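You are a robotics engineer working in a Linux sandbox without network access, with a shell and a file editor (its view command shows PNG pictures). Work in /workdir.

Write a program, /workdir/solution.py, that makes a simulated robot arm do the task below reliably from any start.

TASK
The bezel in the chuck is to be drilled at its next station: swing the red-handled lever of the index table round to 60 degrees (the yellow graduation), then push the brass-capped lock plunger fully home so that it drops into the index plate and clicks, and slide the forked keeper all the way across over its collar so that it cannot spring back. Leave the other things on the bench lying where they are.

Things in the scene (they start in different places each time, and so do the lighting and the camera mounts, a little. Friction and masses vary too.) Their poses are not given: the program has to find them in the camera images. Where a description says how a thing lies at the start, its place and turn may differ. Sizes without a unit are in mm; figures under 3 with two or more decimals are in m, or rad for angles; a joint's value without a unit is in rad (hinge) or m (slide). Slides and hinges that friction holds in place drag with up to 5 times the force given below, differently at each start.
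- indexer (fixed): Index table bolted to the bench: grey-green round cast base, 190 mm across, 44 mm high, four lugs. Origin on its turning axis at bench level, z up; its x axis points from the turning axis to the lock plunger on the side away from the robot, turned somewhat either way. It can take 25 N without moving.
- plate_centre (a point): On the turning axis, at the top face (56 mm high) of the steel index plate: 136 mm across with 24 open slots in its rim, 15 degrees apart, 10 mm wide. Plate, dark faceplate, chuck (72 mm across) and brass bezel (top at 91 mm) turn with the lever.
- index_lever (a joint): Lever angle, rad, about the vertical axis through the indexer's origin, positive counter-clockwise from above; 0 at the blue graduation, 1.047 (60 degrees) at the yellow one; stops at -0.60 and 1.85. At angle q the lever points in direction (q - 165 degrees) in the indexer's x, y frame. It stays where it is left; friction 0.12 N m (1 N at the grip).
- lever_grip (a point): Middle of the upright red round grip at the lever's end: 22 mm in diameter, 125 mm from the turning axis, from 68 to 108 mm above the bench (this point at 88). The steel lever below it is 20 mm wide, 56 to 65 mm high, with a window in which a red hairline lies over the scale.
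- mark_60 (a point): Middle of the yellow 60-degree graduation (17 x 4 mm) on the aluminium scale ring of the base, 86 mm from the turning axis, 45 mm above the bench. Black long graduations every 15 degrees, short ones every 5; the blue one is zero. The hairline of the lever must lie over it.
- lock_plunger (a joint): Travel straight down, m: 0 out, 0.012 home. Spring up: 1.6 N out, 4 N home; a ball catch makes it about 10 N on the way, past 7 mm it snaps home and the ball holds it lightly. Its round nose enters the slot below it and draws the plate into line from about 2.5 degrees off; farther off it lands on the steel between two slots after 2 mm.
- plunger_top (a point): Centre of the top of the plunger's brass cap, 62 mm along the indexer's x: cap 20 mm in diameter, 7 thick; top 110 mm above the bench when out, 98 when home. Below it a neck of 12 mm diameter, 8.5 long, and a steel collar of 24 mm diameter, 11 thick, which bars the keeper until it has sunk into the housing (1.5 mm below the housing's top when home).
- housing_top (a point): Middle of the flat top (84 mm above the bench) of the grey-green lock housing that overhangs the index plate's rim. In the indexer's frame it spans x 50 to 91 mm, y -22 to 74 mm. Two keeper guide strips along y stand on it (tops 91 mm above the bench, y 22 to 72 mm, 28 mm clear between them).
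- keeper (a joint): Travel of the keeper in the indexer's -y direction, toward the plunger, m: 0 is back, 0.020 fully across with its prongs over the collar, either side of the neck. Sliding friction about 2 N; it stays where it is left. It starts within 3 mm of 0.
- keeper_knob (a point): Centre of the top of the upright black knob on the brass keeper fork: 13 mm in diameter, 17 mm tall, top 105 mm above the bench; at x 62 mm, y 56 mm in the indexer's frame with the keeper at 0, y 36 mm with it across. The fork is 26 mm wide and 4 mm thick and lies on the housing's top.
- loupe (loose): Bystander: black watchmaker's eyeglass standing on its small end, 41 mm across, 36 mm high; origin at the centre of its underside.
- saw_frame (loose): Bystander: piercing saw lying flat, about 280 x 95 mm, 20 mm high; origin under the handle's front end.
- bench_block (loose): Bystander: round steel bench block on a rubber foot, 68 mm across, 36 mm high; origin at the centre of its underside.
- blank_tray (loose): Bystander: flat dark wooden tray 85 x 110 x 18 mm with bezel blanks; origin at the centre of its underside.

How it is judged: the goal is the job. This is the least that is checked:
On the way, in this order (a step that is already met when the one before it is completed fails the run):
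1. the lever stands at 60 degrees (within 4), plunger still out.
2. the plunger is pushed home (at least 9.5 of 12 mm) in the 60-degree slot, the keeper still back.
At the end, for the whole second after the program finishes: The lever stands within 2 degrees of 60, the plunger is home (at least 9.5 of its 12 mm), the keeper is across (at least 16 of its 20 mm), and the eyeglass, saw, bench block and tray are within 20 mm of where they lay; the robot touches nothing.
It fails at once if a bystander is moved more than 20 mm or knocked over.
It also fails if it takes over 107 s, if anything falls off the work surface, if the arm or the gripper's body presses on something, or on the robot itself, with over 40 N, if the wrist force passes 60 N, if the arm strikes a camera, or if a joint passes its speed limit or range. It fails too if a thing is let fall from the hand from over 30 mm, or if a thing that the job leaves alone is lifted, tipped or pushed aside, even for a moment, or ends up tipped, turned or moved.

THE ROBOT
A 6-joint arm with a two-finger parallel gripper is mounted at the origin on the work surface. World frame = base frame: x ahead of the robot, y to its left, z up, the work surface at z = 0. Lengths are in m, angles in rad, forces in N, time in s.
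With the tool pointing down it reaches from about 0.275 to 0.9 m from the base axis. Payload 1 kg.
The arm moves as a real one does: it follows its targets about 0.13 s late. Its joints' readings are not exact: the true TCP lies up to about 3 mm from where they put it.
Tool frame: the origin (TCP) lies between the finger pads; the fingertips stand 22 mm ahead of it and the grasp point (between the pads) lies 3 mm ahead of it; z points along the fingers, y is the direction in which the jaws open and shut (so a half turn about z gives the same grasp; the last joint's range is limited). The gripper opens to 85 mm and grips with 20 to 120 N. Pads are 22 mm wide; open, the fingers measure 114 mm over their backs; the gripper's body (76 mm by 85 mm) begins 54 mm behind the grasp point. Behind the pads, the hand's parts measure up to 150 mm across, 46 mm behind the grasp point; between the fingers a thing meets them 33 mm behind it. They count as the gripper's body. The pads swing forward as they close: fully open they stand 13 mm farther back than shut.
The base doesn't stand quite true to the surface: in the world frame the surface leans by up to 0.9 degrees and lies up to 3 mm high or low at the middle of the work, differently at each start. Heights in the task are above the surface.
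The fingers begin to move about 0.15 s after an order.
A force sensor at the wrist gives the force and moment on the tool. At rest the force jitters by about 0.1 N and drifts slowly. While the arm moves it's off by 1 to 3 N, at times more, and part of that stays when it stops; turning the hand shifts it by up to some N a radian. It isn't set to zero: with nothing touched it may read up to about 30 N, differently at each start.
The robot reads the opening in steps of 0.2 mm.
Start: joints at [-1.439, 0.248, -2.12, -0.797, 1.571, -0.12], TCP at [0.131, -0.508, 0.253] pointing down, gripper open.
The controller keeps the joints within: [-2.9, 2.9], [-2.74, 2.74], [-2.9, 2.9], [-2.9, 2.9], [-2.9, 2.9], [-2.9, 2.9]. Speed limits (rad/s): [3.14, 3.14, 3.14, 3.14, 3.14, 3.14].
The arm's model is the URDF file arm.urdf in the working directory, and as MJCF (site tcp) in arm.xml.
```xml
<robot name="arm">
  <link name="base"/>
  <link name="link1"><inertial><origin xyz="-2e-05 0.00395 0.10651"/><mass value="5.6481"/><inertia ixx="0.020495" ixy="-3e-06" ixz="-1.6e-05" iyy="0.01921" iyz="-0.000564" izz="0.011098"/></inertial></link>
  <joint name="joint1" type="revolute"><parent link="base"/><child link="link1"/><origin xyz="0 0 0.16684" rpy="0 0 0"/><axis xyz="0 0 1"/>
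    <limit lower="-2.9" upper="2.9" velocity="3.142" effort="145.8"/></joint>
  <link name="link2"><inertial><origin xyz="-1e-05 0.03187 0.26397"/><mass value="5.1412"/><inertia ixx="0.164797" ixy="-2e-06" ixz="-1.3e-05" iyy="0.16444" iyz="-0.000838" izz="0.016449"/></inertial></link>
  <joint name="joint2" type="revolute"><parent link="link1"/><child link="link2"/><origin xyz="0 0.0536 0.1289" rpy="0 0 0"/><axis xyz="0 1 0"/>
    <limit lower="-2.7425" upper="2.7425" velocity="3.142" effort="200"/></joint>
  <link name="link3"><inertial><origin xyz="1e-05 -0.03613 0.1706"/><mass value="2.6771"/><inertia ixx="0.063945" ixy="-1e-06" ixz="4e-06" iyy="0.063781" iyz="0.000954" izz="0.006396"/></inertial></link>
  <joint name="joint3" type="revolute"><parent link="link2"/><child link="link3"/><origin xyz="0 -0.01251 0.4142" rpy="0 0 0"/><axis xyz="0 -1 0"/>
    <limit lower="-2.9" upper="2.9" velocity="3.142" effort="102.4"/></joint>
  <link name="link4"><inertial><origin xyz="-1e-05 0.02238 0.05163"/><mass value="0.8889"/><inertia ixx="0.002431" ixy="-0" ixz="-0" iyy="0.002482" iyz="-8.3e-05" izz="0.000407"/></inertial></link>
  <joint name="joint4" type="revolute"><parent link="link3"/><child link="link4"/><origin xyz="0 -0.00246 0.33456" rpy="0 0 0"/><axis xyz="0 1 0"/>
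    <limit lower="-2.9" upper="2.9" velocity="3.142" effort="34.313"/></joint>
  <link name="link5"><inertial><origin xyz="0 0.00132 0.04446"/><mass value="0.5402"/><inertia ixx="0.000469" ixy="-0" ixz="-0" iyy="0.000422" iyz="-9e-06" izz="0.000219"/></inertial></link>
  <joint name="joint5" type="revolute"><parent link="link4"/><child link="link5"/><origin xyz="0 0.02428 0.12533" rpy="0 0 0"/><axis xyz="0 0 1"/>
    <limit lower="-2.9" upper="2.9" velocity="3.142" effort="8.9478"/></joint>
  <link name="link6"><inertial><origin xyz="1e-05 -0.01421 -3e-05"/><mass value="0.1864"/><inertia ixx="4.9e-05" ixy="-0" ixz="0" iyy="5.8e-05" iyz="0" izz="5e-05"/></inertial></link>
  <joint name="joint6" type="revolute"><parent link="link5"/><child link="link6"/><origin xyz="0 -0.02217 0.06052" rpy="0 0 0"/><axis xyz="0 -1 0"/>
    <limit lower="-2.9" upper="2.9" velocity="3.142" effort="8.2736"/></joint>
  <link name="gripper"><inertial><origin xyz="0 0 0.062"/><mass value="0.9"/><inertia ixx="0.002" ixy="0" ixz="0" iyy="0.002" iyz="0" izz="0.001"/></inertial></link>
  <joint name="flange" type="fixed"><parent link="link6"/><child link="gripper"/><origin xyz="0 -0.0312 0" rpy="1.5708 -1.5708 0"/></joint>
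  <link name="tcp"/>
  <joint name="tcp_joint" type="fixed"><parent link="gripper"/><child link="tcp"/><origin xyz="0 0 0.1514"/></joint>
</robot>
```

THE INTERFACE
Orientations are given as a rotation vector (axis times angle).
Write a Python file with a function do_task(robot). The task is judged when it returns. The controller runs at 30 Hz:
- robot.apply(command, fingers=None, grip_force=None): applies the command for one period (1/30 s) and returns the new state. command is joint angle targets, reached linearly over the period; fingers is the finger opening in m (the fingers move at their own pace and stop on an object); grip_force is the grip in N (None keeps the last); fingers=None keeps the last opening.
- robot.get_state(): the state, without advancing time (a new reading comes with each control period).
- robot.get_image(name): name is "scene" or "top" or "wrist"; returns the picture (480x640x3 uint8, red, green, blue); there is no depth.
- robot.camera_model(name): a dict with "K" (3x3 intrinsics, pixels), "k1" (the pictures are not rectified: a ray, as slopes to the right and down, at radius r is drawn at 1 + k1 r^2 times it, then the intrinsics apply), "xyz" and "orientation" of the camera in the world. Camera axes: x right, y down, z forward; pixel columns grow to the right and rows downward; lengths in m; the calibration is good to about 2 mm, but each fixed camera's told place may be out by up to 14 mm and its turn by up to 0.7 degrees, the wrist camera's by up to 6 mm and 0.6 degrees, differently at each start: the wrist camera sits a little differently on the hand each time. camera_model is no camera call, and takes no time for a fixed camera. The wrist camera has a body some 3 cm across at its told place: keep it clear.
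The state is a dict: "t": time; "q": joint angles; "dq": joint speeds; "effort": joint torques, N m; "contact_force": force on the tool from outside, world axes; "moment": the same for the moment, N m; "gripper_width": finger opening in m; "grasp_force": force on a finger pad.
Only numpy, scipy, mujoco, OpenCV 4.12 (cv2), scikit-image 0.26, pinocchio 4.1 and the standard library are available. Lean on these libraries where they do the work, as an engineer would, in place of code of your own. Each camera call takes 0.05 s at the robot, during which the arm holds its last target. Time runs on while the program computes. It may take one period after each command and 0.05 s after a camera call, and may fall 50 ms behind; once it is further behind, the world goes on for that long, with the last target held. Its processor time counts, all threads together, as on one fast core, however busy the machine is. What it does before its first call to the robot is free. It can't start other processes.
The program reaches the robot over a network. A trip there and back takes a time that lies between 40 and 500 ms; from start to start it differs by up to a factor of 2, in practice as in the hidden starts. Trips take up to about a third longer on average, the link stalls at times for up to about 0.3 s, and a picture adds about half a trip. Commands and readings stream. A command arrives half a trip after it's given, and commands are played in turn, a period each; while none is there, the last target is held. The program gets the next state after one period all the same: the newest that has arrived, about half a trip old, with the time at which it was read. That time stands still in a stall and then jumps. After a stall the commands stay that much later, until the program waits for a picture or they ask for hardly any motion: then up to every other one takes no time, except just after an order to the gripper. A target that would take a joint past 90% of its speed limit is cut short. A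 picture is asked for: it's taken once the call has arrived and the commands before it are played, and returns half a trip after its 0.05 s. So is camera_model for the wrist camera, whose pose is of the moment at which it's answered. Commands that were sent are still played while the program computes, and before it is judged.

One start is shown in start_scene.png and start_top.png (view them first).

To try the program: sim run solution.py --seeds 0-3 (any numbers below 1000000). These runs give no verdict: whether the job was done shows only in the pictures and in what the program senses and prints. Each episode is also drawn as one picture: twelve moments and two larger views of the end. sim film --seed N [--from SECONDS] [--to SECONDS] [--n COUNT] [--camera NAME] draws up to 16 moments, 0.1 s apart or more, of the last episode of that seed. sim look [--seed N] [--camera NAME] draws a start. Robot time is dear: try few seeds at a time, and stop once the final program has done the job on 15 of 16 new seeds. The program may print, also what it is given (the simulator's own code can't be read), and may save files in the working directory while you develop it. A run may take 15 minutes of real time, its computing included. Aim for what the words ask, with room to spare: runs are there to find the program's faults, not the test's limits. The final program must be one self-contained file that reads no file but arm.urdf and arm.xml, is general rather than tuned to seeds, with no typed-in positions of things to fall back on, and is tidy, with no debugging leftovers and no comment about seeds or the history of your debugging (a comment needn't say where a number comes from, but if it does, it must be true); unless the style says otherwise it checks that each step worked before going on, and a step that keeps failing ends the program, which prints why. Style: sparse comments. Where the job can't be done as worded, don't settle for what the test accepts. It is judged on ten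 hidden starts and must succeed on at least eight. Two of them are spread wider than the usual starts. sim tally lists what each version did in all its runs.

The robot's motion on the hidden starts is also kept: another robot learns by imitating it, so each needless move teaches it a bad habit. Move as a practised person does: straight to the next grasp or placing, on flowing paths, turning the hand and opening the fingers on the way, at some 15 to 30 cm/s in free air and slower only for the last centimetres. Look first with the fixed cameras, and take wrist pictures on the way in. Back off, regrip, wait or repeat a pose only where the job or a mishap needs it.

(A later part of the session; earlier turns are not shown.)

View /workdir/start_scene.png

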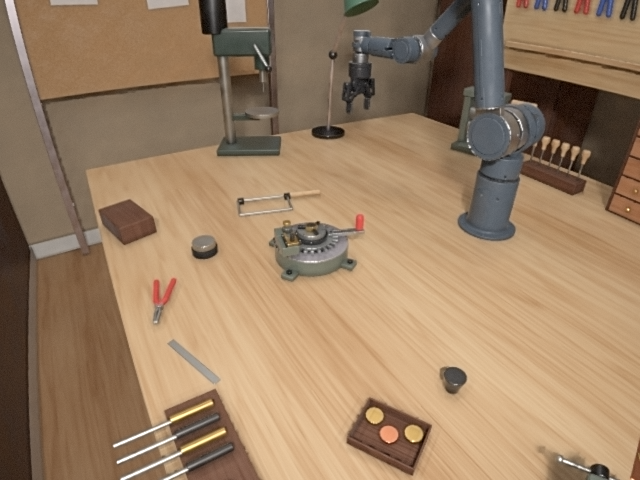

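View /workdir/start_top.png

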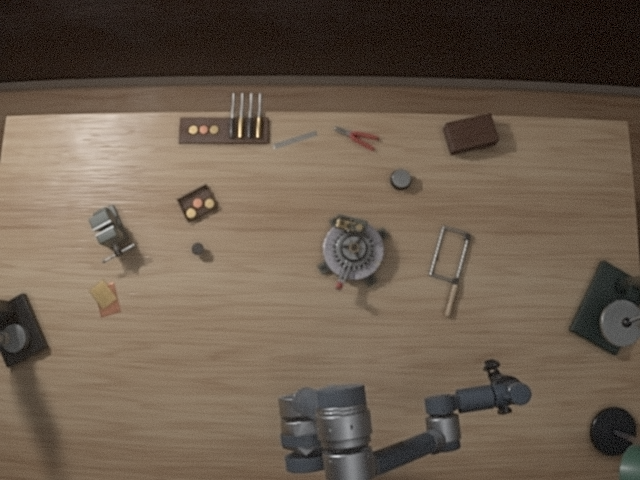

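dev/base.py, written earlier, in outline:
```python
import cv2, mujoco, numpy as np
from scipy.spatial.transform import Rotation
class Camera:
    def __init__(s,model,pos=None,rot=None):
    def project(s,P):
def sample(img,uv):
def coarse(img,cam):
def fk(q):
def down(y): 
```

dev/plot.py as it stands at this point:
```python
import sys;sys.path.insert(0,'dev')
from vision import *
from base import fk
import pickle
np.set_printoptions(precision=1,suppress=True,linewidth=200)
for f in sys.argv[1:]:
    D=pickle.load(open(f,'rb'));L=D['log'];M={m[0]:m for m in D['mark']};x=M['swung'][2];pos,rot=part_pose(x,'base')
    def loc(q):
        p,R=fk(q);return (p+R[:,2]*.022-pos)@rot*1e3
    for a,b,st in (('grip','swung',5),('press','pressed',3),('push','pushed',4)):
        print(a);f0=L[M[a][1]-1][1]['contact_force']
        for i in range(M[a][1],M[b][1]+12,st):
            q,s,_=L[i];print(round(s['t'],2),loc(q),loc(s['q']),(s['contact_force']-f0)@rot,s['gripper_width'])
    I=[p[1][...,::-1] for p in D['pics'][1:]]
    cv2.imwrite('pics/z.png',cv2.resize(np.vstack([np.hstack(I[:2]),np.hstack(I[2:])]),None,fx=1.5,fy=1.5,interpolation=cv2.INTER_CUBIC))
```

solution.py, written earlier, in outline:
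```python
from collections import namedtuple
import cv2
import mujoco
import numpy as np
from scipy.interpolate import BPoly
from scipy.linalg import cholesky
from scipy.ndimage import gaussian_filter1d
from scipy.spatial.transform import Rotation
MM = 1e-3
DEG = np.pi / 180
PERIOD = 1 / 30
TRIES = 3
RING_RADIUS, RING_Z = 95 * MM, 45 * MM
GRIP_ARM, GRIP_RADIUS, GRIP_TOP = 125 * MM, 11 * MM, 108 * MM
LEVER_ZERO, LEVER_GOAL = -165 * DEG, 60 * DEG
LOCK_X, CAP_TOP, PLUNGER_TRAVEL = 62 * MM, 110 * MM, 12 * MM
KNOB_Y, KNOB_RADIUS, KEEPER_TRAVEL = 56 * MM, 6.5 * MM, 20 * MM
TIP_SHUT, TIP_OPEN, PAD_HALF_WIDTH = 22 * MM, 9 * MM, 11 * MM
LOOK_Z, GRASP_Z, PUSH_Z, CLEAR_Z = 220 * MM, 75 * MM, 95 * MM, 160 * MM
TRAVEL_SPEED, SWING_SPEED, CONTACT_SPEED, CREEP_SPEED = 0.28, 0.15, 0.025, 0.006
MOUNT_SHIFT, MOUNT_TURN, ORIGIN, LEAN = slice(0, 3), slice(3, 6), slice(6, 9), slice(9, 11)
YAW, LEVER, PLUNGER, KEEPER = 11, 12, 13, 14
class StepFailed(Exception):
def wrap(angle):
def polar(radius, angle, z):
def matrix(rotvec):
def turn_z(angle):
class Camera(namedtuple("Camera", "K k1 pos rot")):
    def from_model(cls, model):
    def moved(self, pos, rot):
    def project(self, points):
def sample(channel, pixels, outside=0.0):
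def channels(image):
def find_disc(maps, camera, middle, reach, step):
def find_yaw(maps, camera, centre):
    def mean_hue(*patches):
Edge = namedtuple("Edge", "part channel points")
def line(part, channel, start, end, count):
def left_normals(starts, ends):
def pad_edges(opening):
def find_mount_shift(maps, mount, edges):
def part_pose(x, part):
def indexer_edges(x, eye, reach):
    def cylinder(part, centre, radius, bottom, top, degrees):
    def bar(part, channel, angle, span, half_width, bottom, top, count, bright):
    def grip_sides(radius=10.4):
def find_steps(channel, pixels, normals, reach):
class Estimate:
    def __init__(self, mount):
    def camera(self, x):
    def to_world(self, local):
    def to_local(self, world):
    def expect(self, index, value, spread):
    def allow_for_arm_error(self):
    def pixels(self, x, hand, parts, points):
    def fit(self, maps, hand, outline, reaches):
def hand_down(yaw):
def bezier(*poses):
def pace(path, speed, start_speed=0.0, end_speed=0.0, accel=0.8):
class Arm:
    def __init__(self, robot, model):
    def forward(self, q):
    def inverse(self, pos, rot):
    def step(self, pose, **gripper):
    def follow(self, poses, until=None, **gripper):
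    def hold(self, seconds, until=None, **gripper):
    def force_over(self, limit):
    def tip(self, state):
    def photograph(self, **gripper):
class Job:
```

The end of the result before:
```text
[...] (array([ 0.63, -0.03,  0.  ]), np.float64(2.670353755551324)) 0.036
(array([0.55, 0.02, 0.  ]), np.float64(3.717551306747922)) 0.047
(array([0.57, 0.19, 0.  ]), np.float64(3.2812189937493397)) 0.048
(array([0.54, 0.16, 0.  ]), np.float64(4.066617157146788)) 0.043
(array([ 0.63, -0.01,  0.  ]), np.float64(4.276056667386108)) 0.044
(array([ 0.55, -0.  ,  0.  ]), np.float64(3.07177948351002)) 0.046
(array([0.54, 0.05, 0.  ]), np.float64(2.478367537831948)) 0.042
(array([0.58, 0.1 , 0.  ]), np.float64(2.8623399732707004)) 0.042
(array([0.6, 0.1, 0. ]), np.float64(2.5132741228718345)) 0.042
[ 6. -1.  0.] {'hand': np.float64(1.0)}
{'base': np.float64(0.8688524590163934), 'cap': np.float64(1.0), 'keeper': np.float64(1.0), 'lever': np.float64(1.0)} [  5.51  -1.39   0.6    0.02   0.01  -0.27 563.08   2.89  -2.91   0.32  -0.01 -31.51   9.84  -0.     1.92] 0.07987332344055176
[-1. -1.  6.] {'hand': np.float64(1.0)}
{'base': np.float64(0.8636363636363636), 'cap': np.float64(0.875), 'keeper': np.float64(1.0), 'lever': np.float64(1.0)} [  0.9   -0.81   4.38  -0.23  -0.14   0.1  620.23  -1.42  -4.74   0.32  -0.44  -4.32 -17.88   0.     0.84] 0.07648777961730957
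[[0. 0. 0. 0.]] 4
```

```bash
cd /workdir; mkdir -p data/old; mv data/run_* data/old/; cat solution.py dev/rec.py > dev/p3.py; sim run dev/p3.py --seeds 8-9
cat > dev/plot.py <<'E'
import sys;sys.path.insert(0,'.');sys.path.insert(0,'dev')
from solution import *
from base import fk
import pickle
np.set_printoptions(precision=1,suppress=True,linewidth=200)
for f in sys.argv[1:]:
    D=pickle.load(open(f,'rb'));L=D['log'];M={m[0]:m for m in D['mark']};x=M['press_plunger'][2];pos,rot=part_pose(x,'base')
    def loc(q):
        p,R=fk(q);return (p+R[:,2]*.022-pos)@rot*1e3
    f0=L[M['grasp_lever'][1]][1]['contact_force']
    for i in range(M['grasp_lever'][1]+30,len(L),3):
        q,s,_=L[i];print(round(s['t'],2),loc(q),loc(s['q']),(s['contact_force']-f0)@rot,round(s['gripper_width']*1e3))
    I=[p[1][...,::-1] for p in D['pics'][-4:]]
    cv2.imwrite('pics/z.png',cv2.resize(np.vstack([np.hstack(I[:2]),np.hstack(I[2:])]),None,fx=1.5,fy=1.5,interpolation=cv2.INTER_CUBIC))
E
python dev/plot.py $(ls data/run_*|tail -1)
```

View /workdir/pics/z.png

```text
seed 8: ran (18.89 s)
  peaks (forces smoothed over 0.04 s; joint_speed as a share of its limit): {'wrist_N': 14.7, 'joint_speed': 0.3}
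  printed:
    4.6 [2.6, 1.9, 2.7, 0.1, -0.0, -0.2, 0.0, 0.0, 0.0, 0.0, 0.0, 0.0, 0.0, 0.0, 0.0] {'hand': 0.98}
    4.6 [2.3, 1.8, 2.5, 0.1, 0.1, -0.2, 548.4, 124.4, -3.2, -0.2, 0.3, 13.1, 24.5, 0.0, 0.9] {'base': 0.86, 'cap': 1.0, 'keeper': 1.0, 'lever': 0.78}
    6.9 [2.4, 2.0, 2.6, 0.2, 0.1, -0.2, 548.0, 124.5, -2.9, -0.2, 0.3, 13.1, 24.6, -0.0, 0.9] {'base': 0.59, 'cap': 0.0, 'keeper': 0.0, 'lever': 0.5}
    9.2 [2.5, 2.0, 2.7, 0.2, 0.0, -0.2, 548.3, 124.8, -3.4, -0.2, 0.4, 13.1, 59.6, -0.0, 0.9] {'base': 0.55, 'cap': 0.0, 'keeper': 0.0, 'lever': 0.72}
    press_plunger 0.010957495271076922
    16.5 [2.4, 1.9, 2.6, 0.1, 0.1, -0.2, 548.0, 125.1, -3.0, -0.2, 0.3, 13.1, 59.6, 12.3, 19.6] {'base': 0.57, 'cap': 0.5, 'keeper': 1.0, 'lever': 0.0}
    push_keeper True
    Done: lever set at 59.6 degrees, plunger home, keeper at 19.6 mm
    log data/run_1799217975940004377.pkl
seed 9: ran (17.63 s, 0.05 s of it while the program computed)
  peaks (forces smoothed over 0.04 s; joint_speed as a share of its limit): {'wrist_N': 16.22, 'joint_speed': 0.26}
  printed:
    4.2 [1.2, -2.6, 2.9, -0.1, -0.1, 0.1, 0.0, 0.0, 0.0, 0.0, 0.0, 0.0, 0.0, 0.0, 0.0] {'hand': 1.0}
    4.2 [0.9, -2.8, 2.6, -0.1, 0.1, 0.0, 646.4, -29.3, -5.0, -0.3, 0.5, 32.5, 16.0, -0.0, 2.4] {'base': 0.84, 'cap': 1.0, 'keeper': 1.0, 'lever': 0.94}
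    6.3 [1.3, -2.6, 3.0, -0.0, -0.1, 0.1, 645.4, -30.2, -4.4, -0.4, 0.6, 32.5, 15.9, -0.0, 2.4] {'base': 0.58, 'cap': 0.0, 'keeper': 0.0, 'lever': 0.78}
    8.5 [1.5, -2.5, 3.2, -0.0, -0.2, 0.1, 645.4, -29.7, -5.0, -0.4, 0.7, 32.5, 59.9, -0.0, 2.4] {'base': 0.54, 'cap': 0.0, 'keeper': 0.0, 'lever': 0.69}
    press_plunger 0.011049010590775274
    15.6 [1.4, -2.8, 3.0, -0.1, -0.2, 0.0, 644.9, -30.4, -4.8, -0.4, 0.6, 32.5, 59.9, 9.3, 20.0] {'base': 0.55, 'cap': 0.58, 'keeper': 1.0, 'lever': 0.0}
    push_keeper True
    Done: lever set at 59.9 degrees, plunger home, keeper at 20.0 mm
    log data/run_1799217974702985659.pkl
seed 8 drawn, picture: /workdir/pics/film_8_8.png
seed 9 drawn, picture: /workdir/pics/film_8_9.png
2 run
6.44 [-96.6 -79.8  80.5] [-77.6 -66.2 189. ] [-0.5 -0.7  0.8] 44
6.54 [-96.6 -79.8  76.1] [-87.3 -73.5 168.3] [-0.3 -0.7  0.1] 44
6.64 [-96.6 -79.8  75.1] [-92.7 -77.3 144.7] [-0.2  0.4 -0. ] 44
6.73 [-96.6 -79.8  75.1] [-94.7 -78.7 125.1] [ 0.3 -0.2 -0.4] 44
6.84 [-96.6 -79.8  75.1] [-95.3 -79.2 106. ] [-0.4 -0.2 -0.7] 44
7.76 [-96.4 -80.   75.1] [-95.9 -79.7  75.7] [-1.1  1.   4.9] 21
7.86 [-94.5 -82.3  75.1] [-96.  -79.7  75.7] [-1.5  1.1  5.7] 21
7.96 [-90.  -87.2  75.1] [-95.9 -79.7  75.7] [-1.5  1.2  5.7] 21
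8.06 [-82.7 -94.1  75.1] [-95.9 -79.7  75.7] [-1.5  1.2  5.8] 21
8.16 [ -74.3 -100.9   75.1] [-95.9 -79.7  75.7] [-1.4  1.1  5.7] 21
8.26 [ -65.3 -106.9   75.1] [-95.9 -79.7  75.7] [-1.5  1.1  5.7] 21
8.36 [ -56.1 -112.    75.1] [-95.9 -79.7  75.7] [-1.2  1.8  5.6] 21
8.46 [ -48.1 -115.6   75.1] [-94.8 -81.   75.7] [0.8 2.4 3.3] 21
8.56 [ -41.6 -118.1   75.1] [-91.1 -85.1  75.7] [-0.1  2.4  3.9] 21
8.66 [ -36.8 -119.7   75.1] [-84.7 -91.3  75.7] [-0.3  2.3  4.6] 21
8.76 [ -33.6 -120.6   75.1] [-76.7 -98.1  75.6] [-0.5  2.9  5.3] 21
8.86 [ -32.2 -121.    75.1] [ -67.9 -104.2   75.6] [0.  2.4 5.7] 21
8.96 [ -32.  -121.    75.1] [ -58.9 -109.5   75.5] [0.4 1.6 6. ] 21
9.06 [ -32.  -121.    75.1] [ -50.8 -113.5   75.5] [-0.2  2.4  6.7] 21
9.16 [ -32.  -121.    75.1] [ -43.9 -116.2   75.5] [-0.7  2.2  6.6] 21
10.07 [ -32.  -121.    75.1] [ -32.4 -119.8   75.4] [-0.3  4.2  6.7] 21
10.17 [ -32.  -121.    75.1] [ -32.4 -119.8   75.4] [-0.3  4.3  6.7] 21
10.27 [ -32.  -121.    75.1] [ -32.4 -119.9   75.4] [-0.3  4.2  6.6] 21
10.37 [ -32. -121.   77.] [ -32.4 -119.8   75.4] [-0.2  4.2  6.6] 21
10.47 [ -32.  -121.    86.5] [ -32.4 -119.9   75.4] [-0.3  4.1  6.6] 21
10.57 [ -31.4 -120.   103.9] [ -32.4 -119.9   75.4] [-0.3  4.1  6.7] 21
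10.67 [ -27.8 -115.3  119.8] [ -32.6 -120.3   75.3] [1.8 4.4 0.9] 23
10.77 [ -20.  -105.2  130.7] [ -34.4 -120.7   73.4] [-0.2  0.6 -0.7] 37
10.87 [ -6.1 -87.3 138. ] [ -33.2 -121.6   74.2] [ 0.1 -0.5  0.1] 44
10.97 [ 10.9 -65.5 141.5] [ -34.2 -121.    73.6] [-0.1  0.4 -1.1] 44
11.07 [ 26.5 -45.4 142.3] [ -34.6 -120.6   80.8] [ 0.1  0.8 -2.1] 44
11.17 [ 39.7 -28.5 141.4] [ -33.  -121.4   97.2] [ 0.1  0.4 -0.4] 44
11.27 [ 50.3 -14.8 139. ] [ -29.2 -118.6  114.5] [0.6 0.8 1.2] 44
11.37 [ 58.   -5.  134.2] [ -22.5 -110.1  126.6] [-0.6 -1.1 -0.1] 35
11.47 [ 61.5  -0.5 125.9] [-10.3 -94.6 134.9] [-0.1 -0.1  0.4] 19
11.57 [ 62.   -0.  118.6] [  6.  -74.3 141.2] [0.2 0.6 1.1] 4
11.67 [ 62.    0.  115.2] [ 22.1 -54.  143.5] [ 1.   0.7 -0.1] 0
11.77 [ 62.    0.  112.7] [ 35.5 -36.1 142.7] [0.3 1.  0.6] 0
11.87 [ 62.    0.  110.2] [ 46.8 -21.4 140.6] [0.2 1.1 0.5] 0
11.97 [ 62.    0.  107.8] [ 55.6 -10.2 136.2] [1.2 1.3 0.8] 0
12.07 [ 62.    0.  105.3] [ 58.7  -3.4 127.1] [ 0.7  0.9 -0.8] 0
12.17 [ 62.    0.  102.8] [ 59.6  -1.4 118.8] [-0.2  1.1 -0.3] 0
12.27 [ 62.    0.  100.3] [ 60.7  -1.  115.1] [ 0.1  0.6 -0.1] 0
12.37 [62.   0.  97.9] [ 61.7  -0.8 113.3] [-0.   0.6  0.3] 0
12.47 [62.  0. 97.] [ 62.3  -0.5 111.2] [0.2 0.6 0.3] 0
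12.57 [62.  0. 97.] [ 62.9  -0.5 109.3] [-1.8  0.6  3.2] 0
12.67 [62.  0. 97.] [ 63.2  -0.5 108.3] [-11.1   0.9  12.2] 0
12.77 [62.  -0.  98.7] [ 63.3  -0.5 105.3] [-5.7  1.   6.2] 0
12.87 [ 61.9   0.4 107.8] [ 63.9  -0.5 102.8] [-2.5  0.2  3.5] 0
12.97 [ 61.9   4.6 118. ] [63.5 -0.1 99.5] [ 0.5  0.6 -0.2] 0
13.07 [ 61.8  16.6 124.1] [63.8 -0.1 99.1] [-3.7  1.   7.6] 0
13.17 [ 61.8  36.9 126.6] [63.8 -0.1 99.1] [-3.9  1.2  7.9] 0
13.27 [ 61.8  55.8 126.2] [63.8 -0.  99.1] [-3.4  1.1  7. ] 0
13.37 [ 61.8  70.5 123.4] [63.7 -0.  99.1] [-1.3  1.   3.8] 0
13.47 [ 61.9  79.7 117.4] [ 60.4   0.3 101.7] [-1.1  0.4 -1.9] 0
13.57 [ 62.   82.4 107.9] [ 61.2   3.7 113.7] [-0.1 -0.6  0.7] 0
13.67 [ 62.   82.6 101. ] [ 61.3  13.9 121.5] [ 0.1 -0.4  0.1] 0
13.77 [62.  80.9 96.6] [ 61.7  32.4 125.5] [0.  1.2 0.8] 0
13.87 [62.  76.6 95. ] [ 61.4  51.9 126.1] [-0.2  0.9 -0.1] 0
13.97 [62.  73.9 95. ] [ 62.3  67.7 126.4] [0.3 1.2 1.5] 0
14.07 [62.  71.4 95. ] [ 61.2  77.9 119.4] [-0.9  1.8 -0. ] 0
14.17 [62.  68.9 95. ] [ 61.8  81.9 110.6] [-0.1  1.1 -0.1] 0
14.27 [62.  66.3 95. ] [ 62.2  82.2 102.7] [ 0.1  0.9 -0.5] 0
14.37 [62.  63.8 95. ] [63.1 82.3 98.5] [ 0.5  1.3 -0.1] 0
14.47 [62.  61.3 95. ] [62.3 79.5 95.7] [ 0.1  0.9 -0.4] 0
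14.57 [62.  58.8 95. ] [62.5 76.  95.6] [-0.1  1.2  0. ] 0
14.67 [62.  56.2 95. ] [62.3 73.2 95.2] [-0.   3.4  0.2] 0
14.77 [62.  53.7 95. ] [62.3 72.8 95.2] [0.2 6.1 0.8] 0
14.87 [62.  52.3 95. ] [62.4 69.7 95.2] [-0.4  5.5  1.8] 0
14.97 [62.  51.7 95. ] [62.4 66.2 95.1] [-0.4  5.6  3.2] 0
15.07 [62.  51.1 95. ] [62.5 62.9 95. ] [-0.4  5.5  4. ] 0
15.17 [62.  50.5 95. ] [62.5 59.9 94.9] [-0.4  5.5  4.7] 0
15.27 [62.  49.9 95. ] [62.4 57.1 94.7] [0.7 5.8 4.2] 0
15.37 [62.  49.3 95. ] [62.4 54.5 94.7] [1.3 5.6 3.4] 0
15.47 [62.  53.2 95.3] [62.3 54.2 94.8] [2.  8.  3.1] 0
15.57 [ 62.   56.9 100.2] [62.3 54.2 94.8] [2.1 9.3 3. ] 0
15.67 [ 62.   55.3 113.4] [62.3 54.2 94.8] [ 2.  10.2  3.1] 0
15.77 [ 62.   47.4 131.4] [62.3 54.2 94.8] [ 2.  10.8  3. ] 0
15.87 [ 62.   37.1 144.6] [62.3 54.2 94.9] [ 1.9 11.6  3.3] 0
15.97 [ 62.   27.4 152.9] [62.3 54.1 94.9] [ 1.9 12.1  3.2] 0
16.07 [ 62.   20.  157.5] [62.3 54.1 95. ] [ 3.1 10.6  1.3] 0
16.17 [ 62.   15.9 159.6] [60.5 54.2 96.4] [ 3.9  6.2 -4.8] 0
16.27 [ 62.  15. 160.] [ 57.3  53.5 104.4] [-0.3  8.5 -2.8] 0
16.37 [ 62.  15. 160.] [ 59.4  45.7 123.3] [1.2 1.5 0.6] 0
16.47 [ 62.  15. 160.] [ 60.   36.4 138.4] [0.1 1.3 0.2] 0
```

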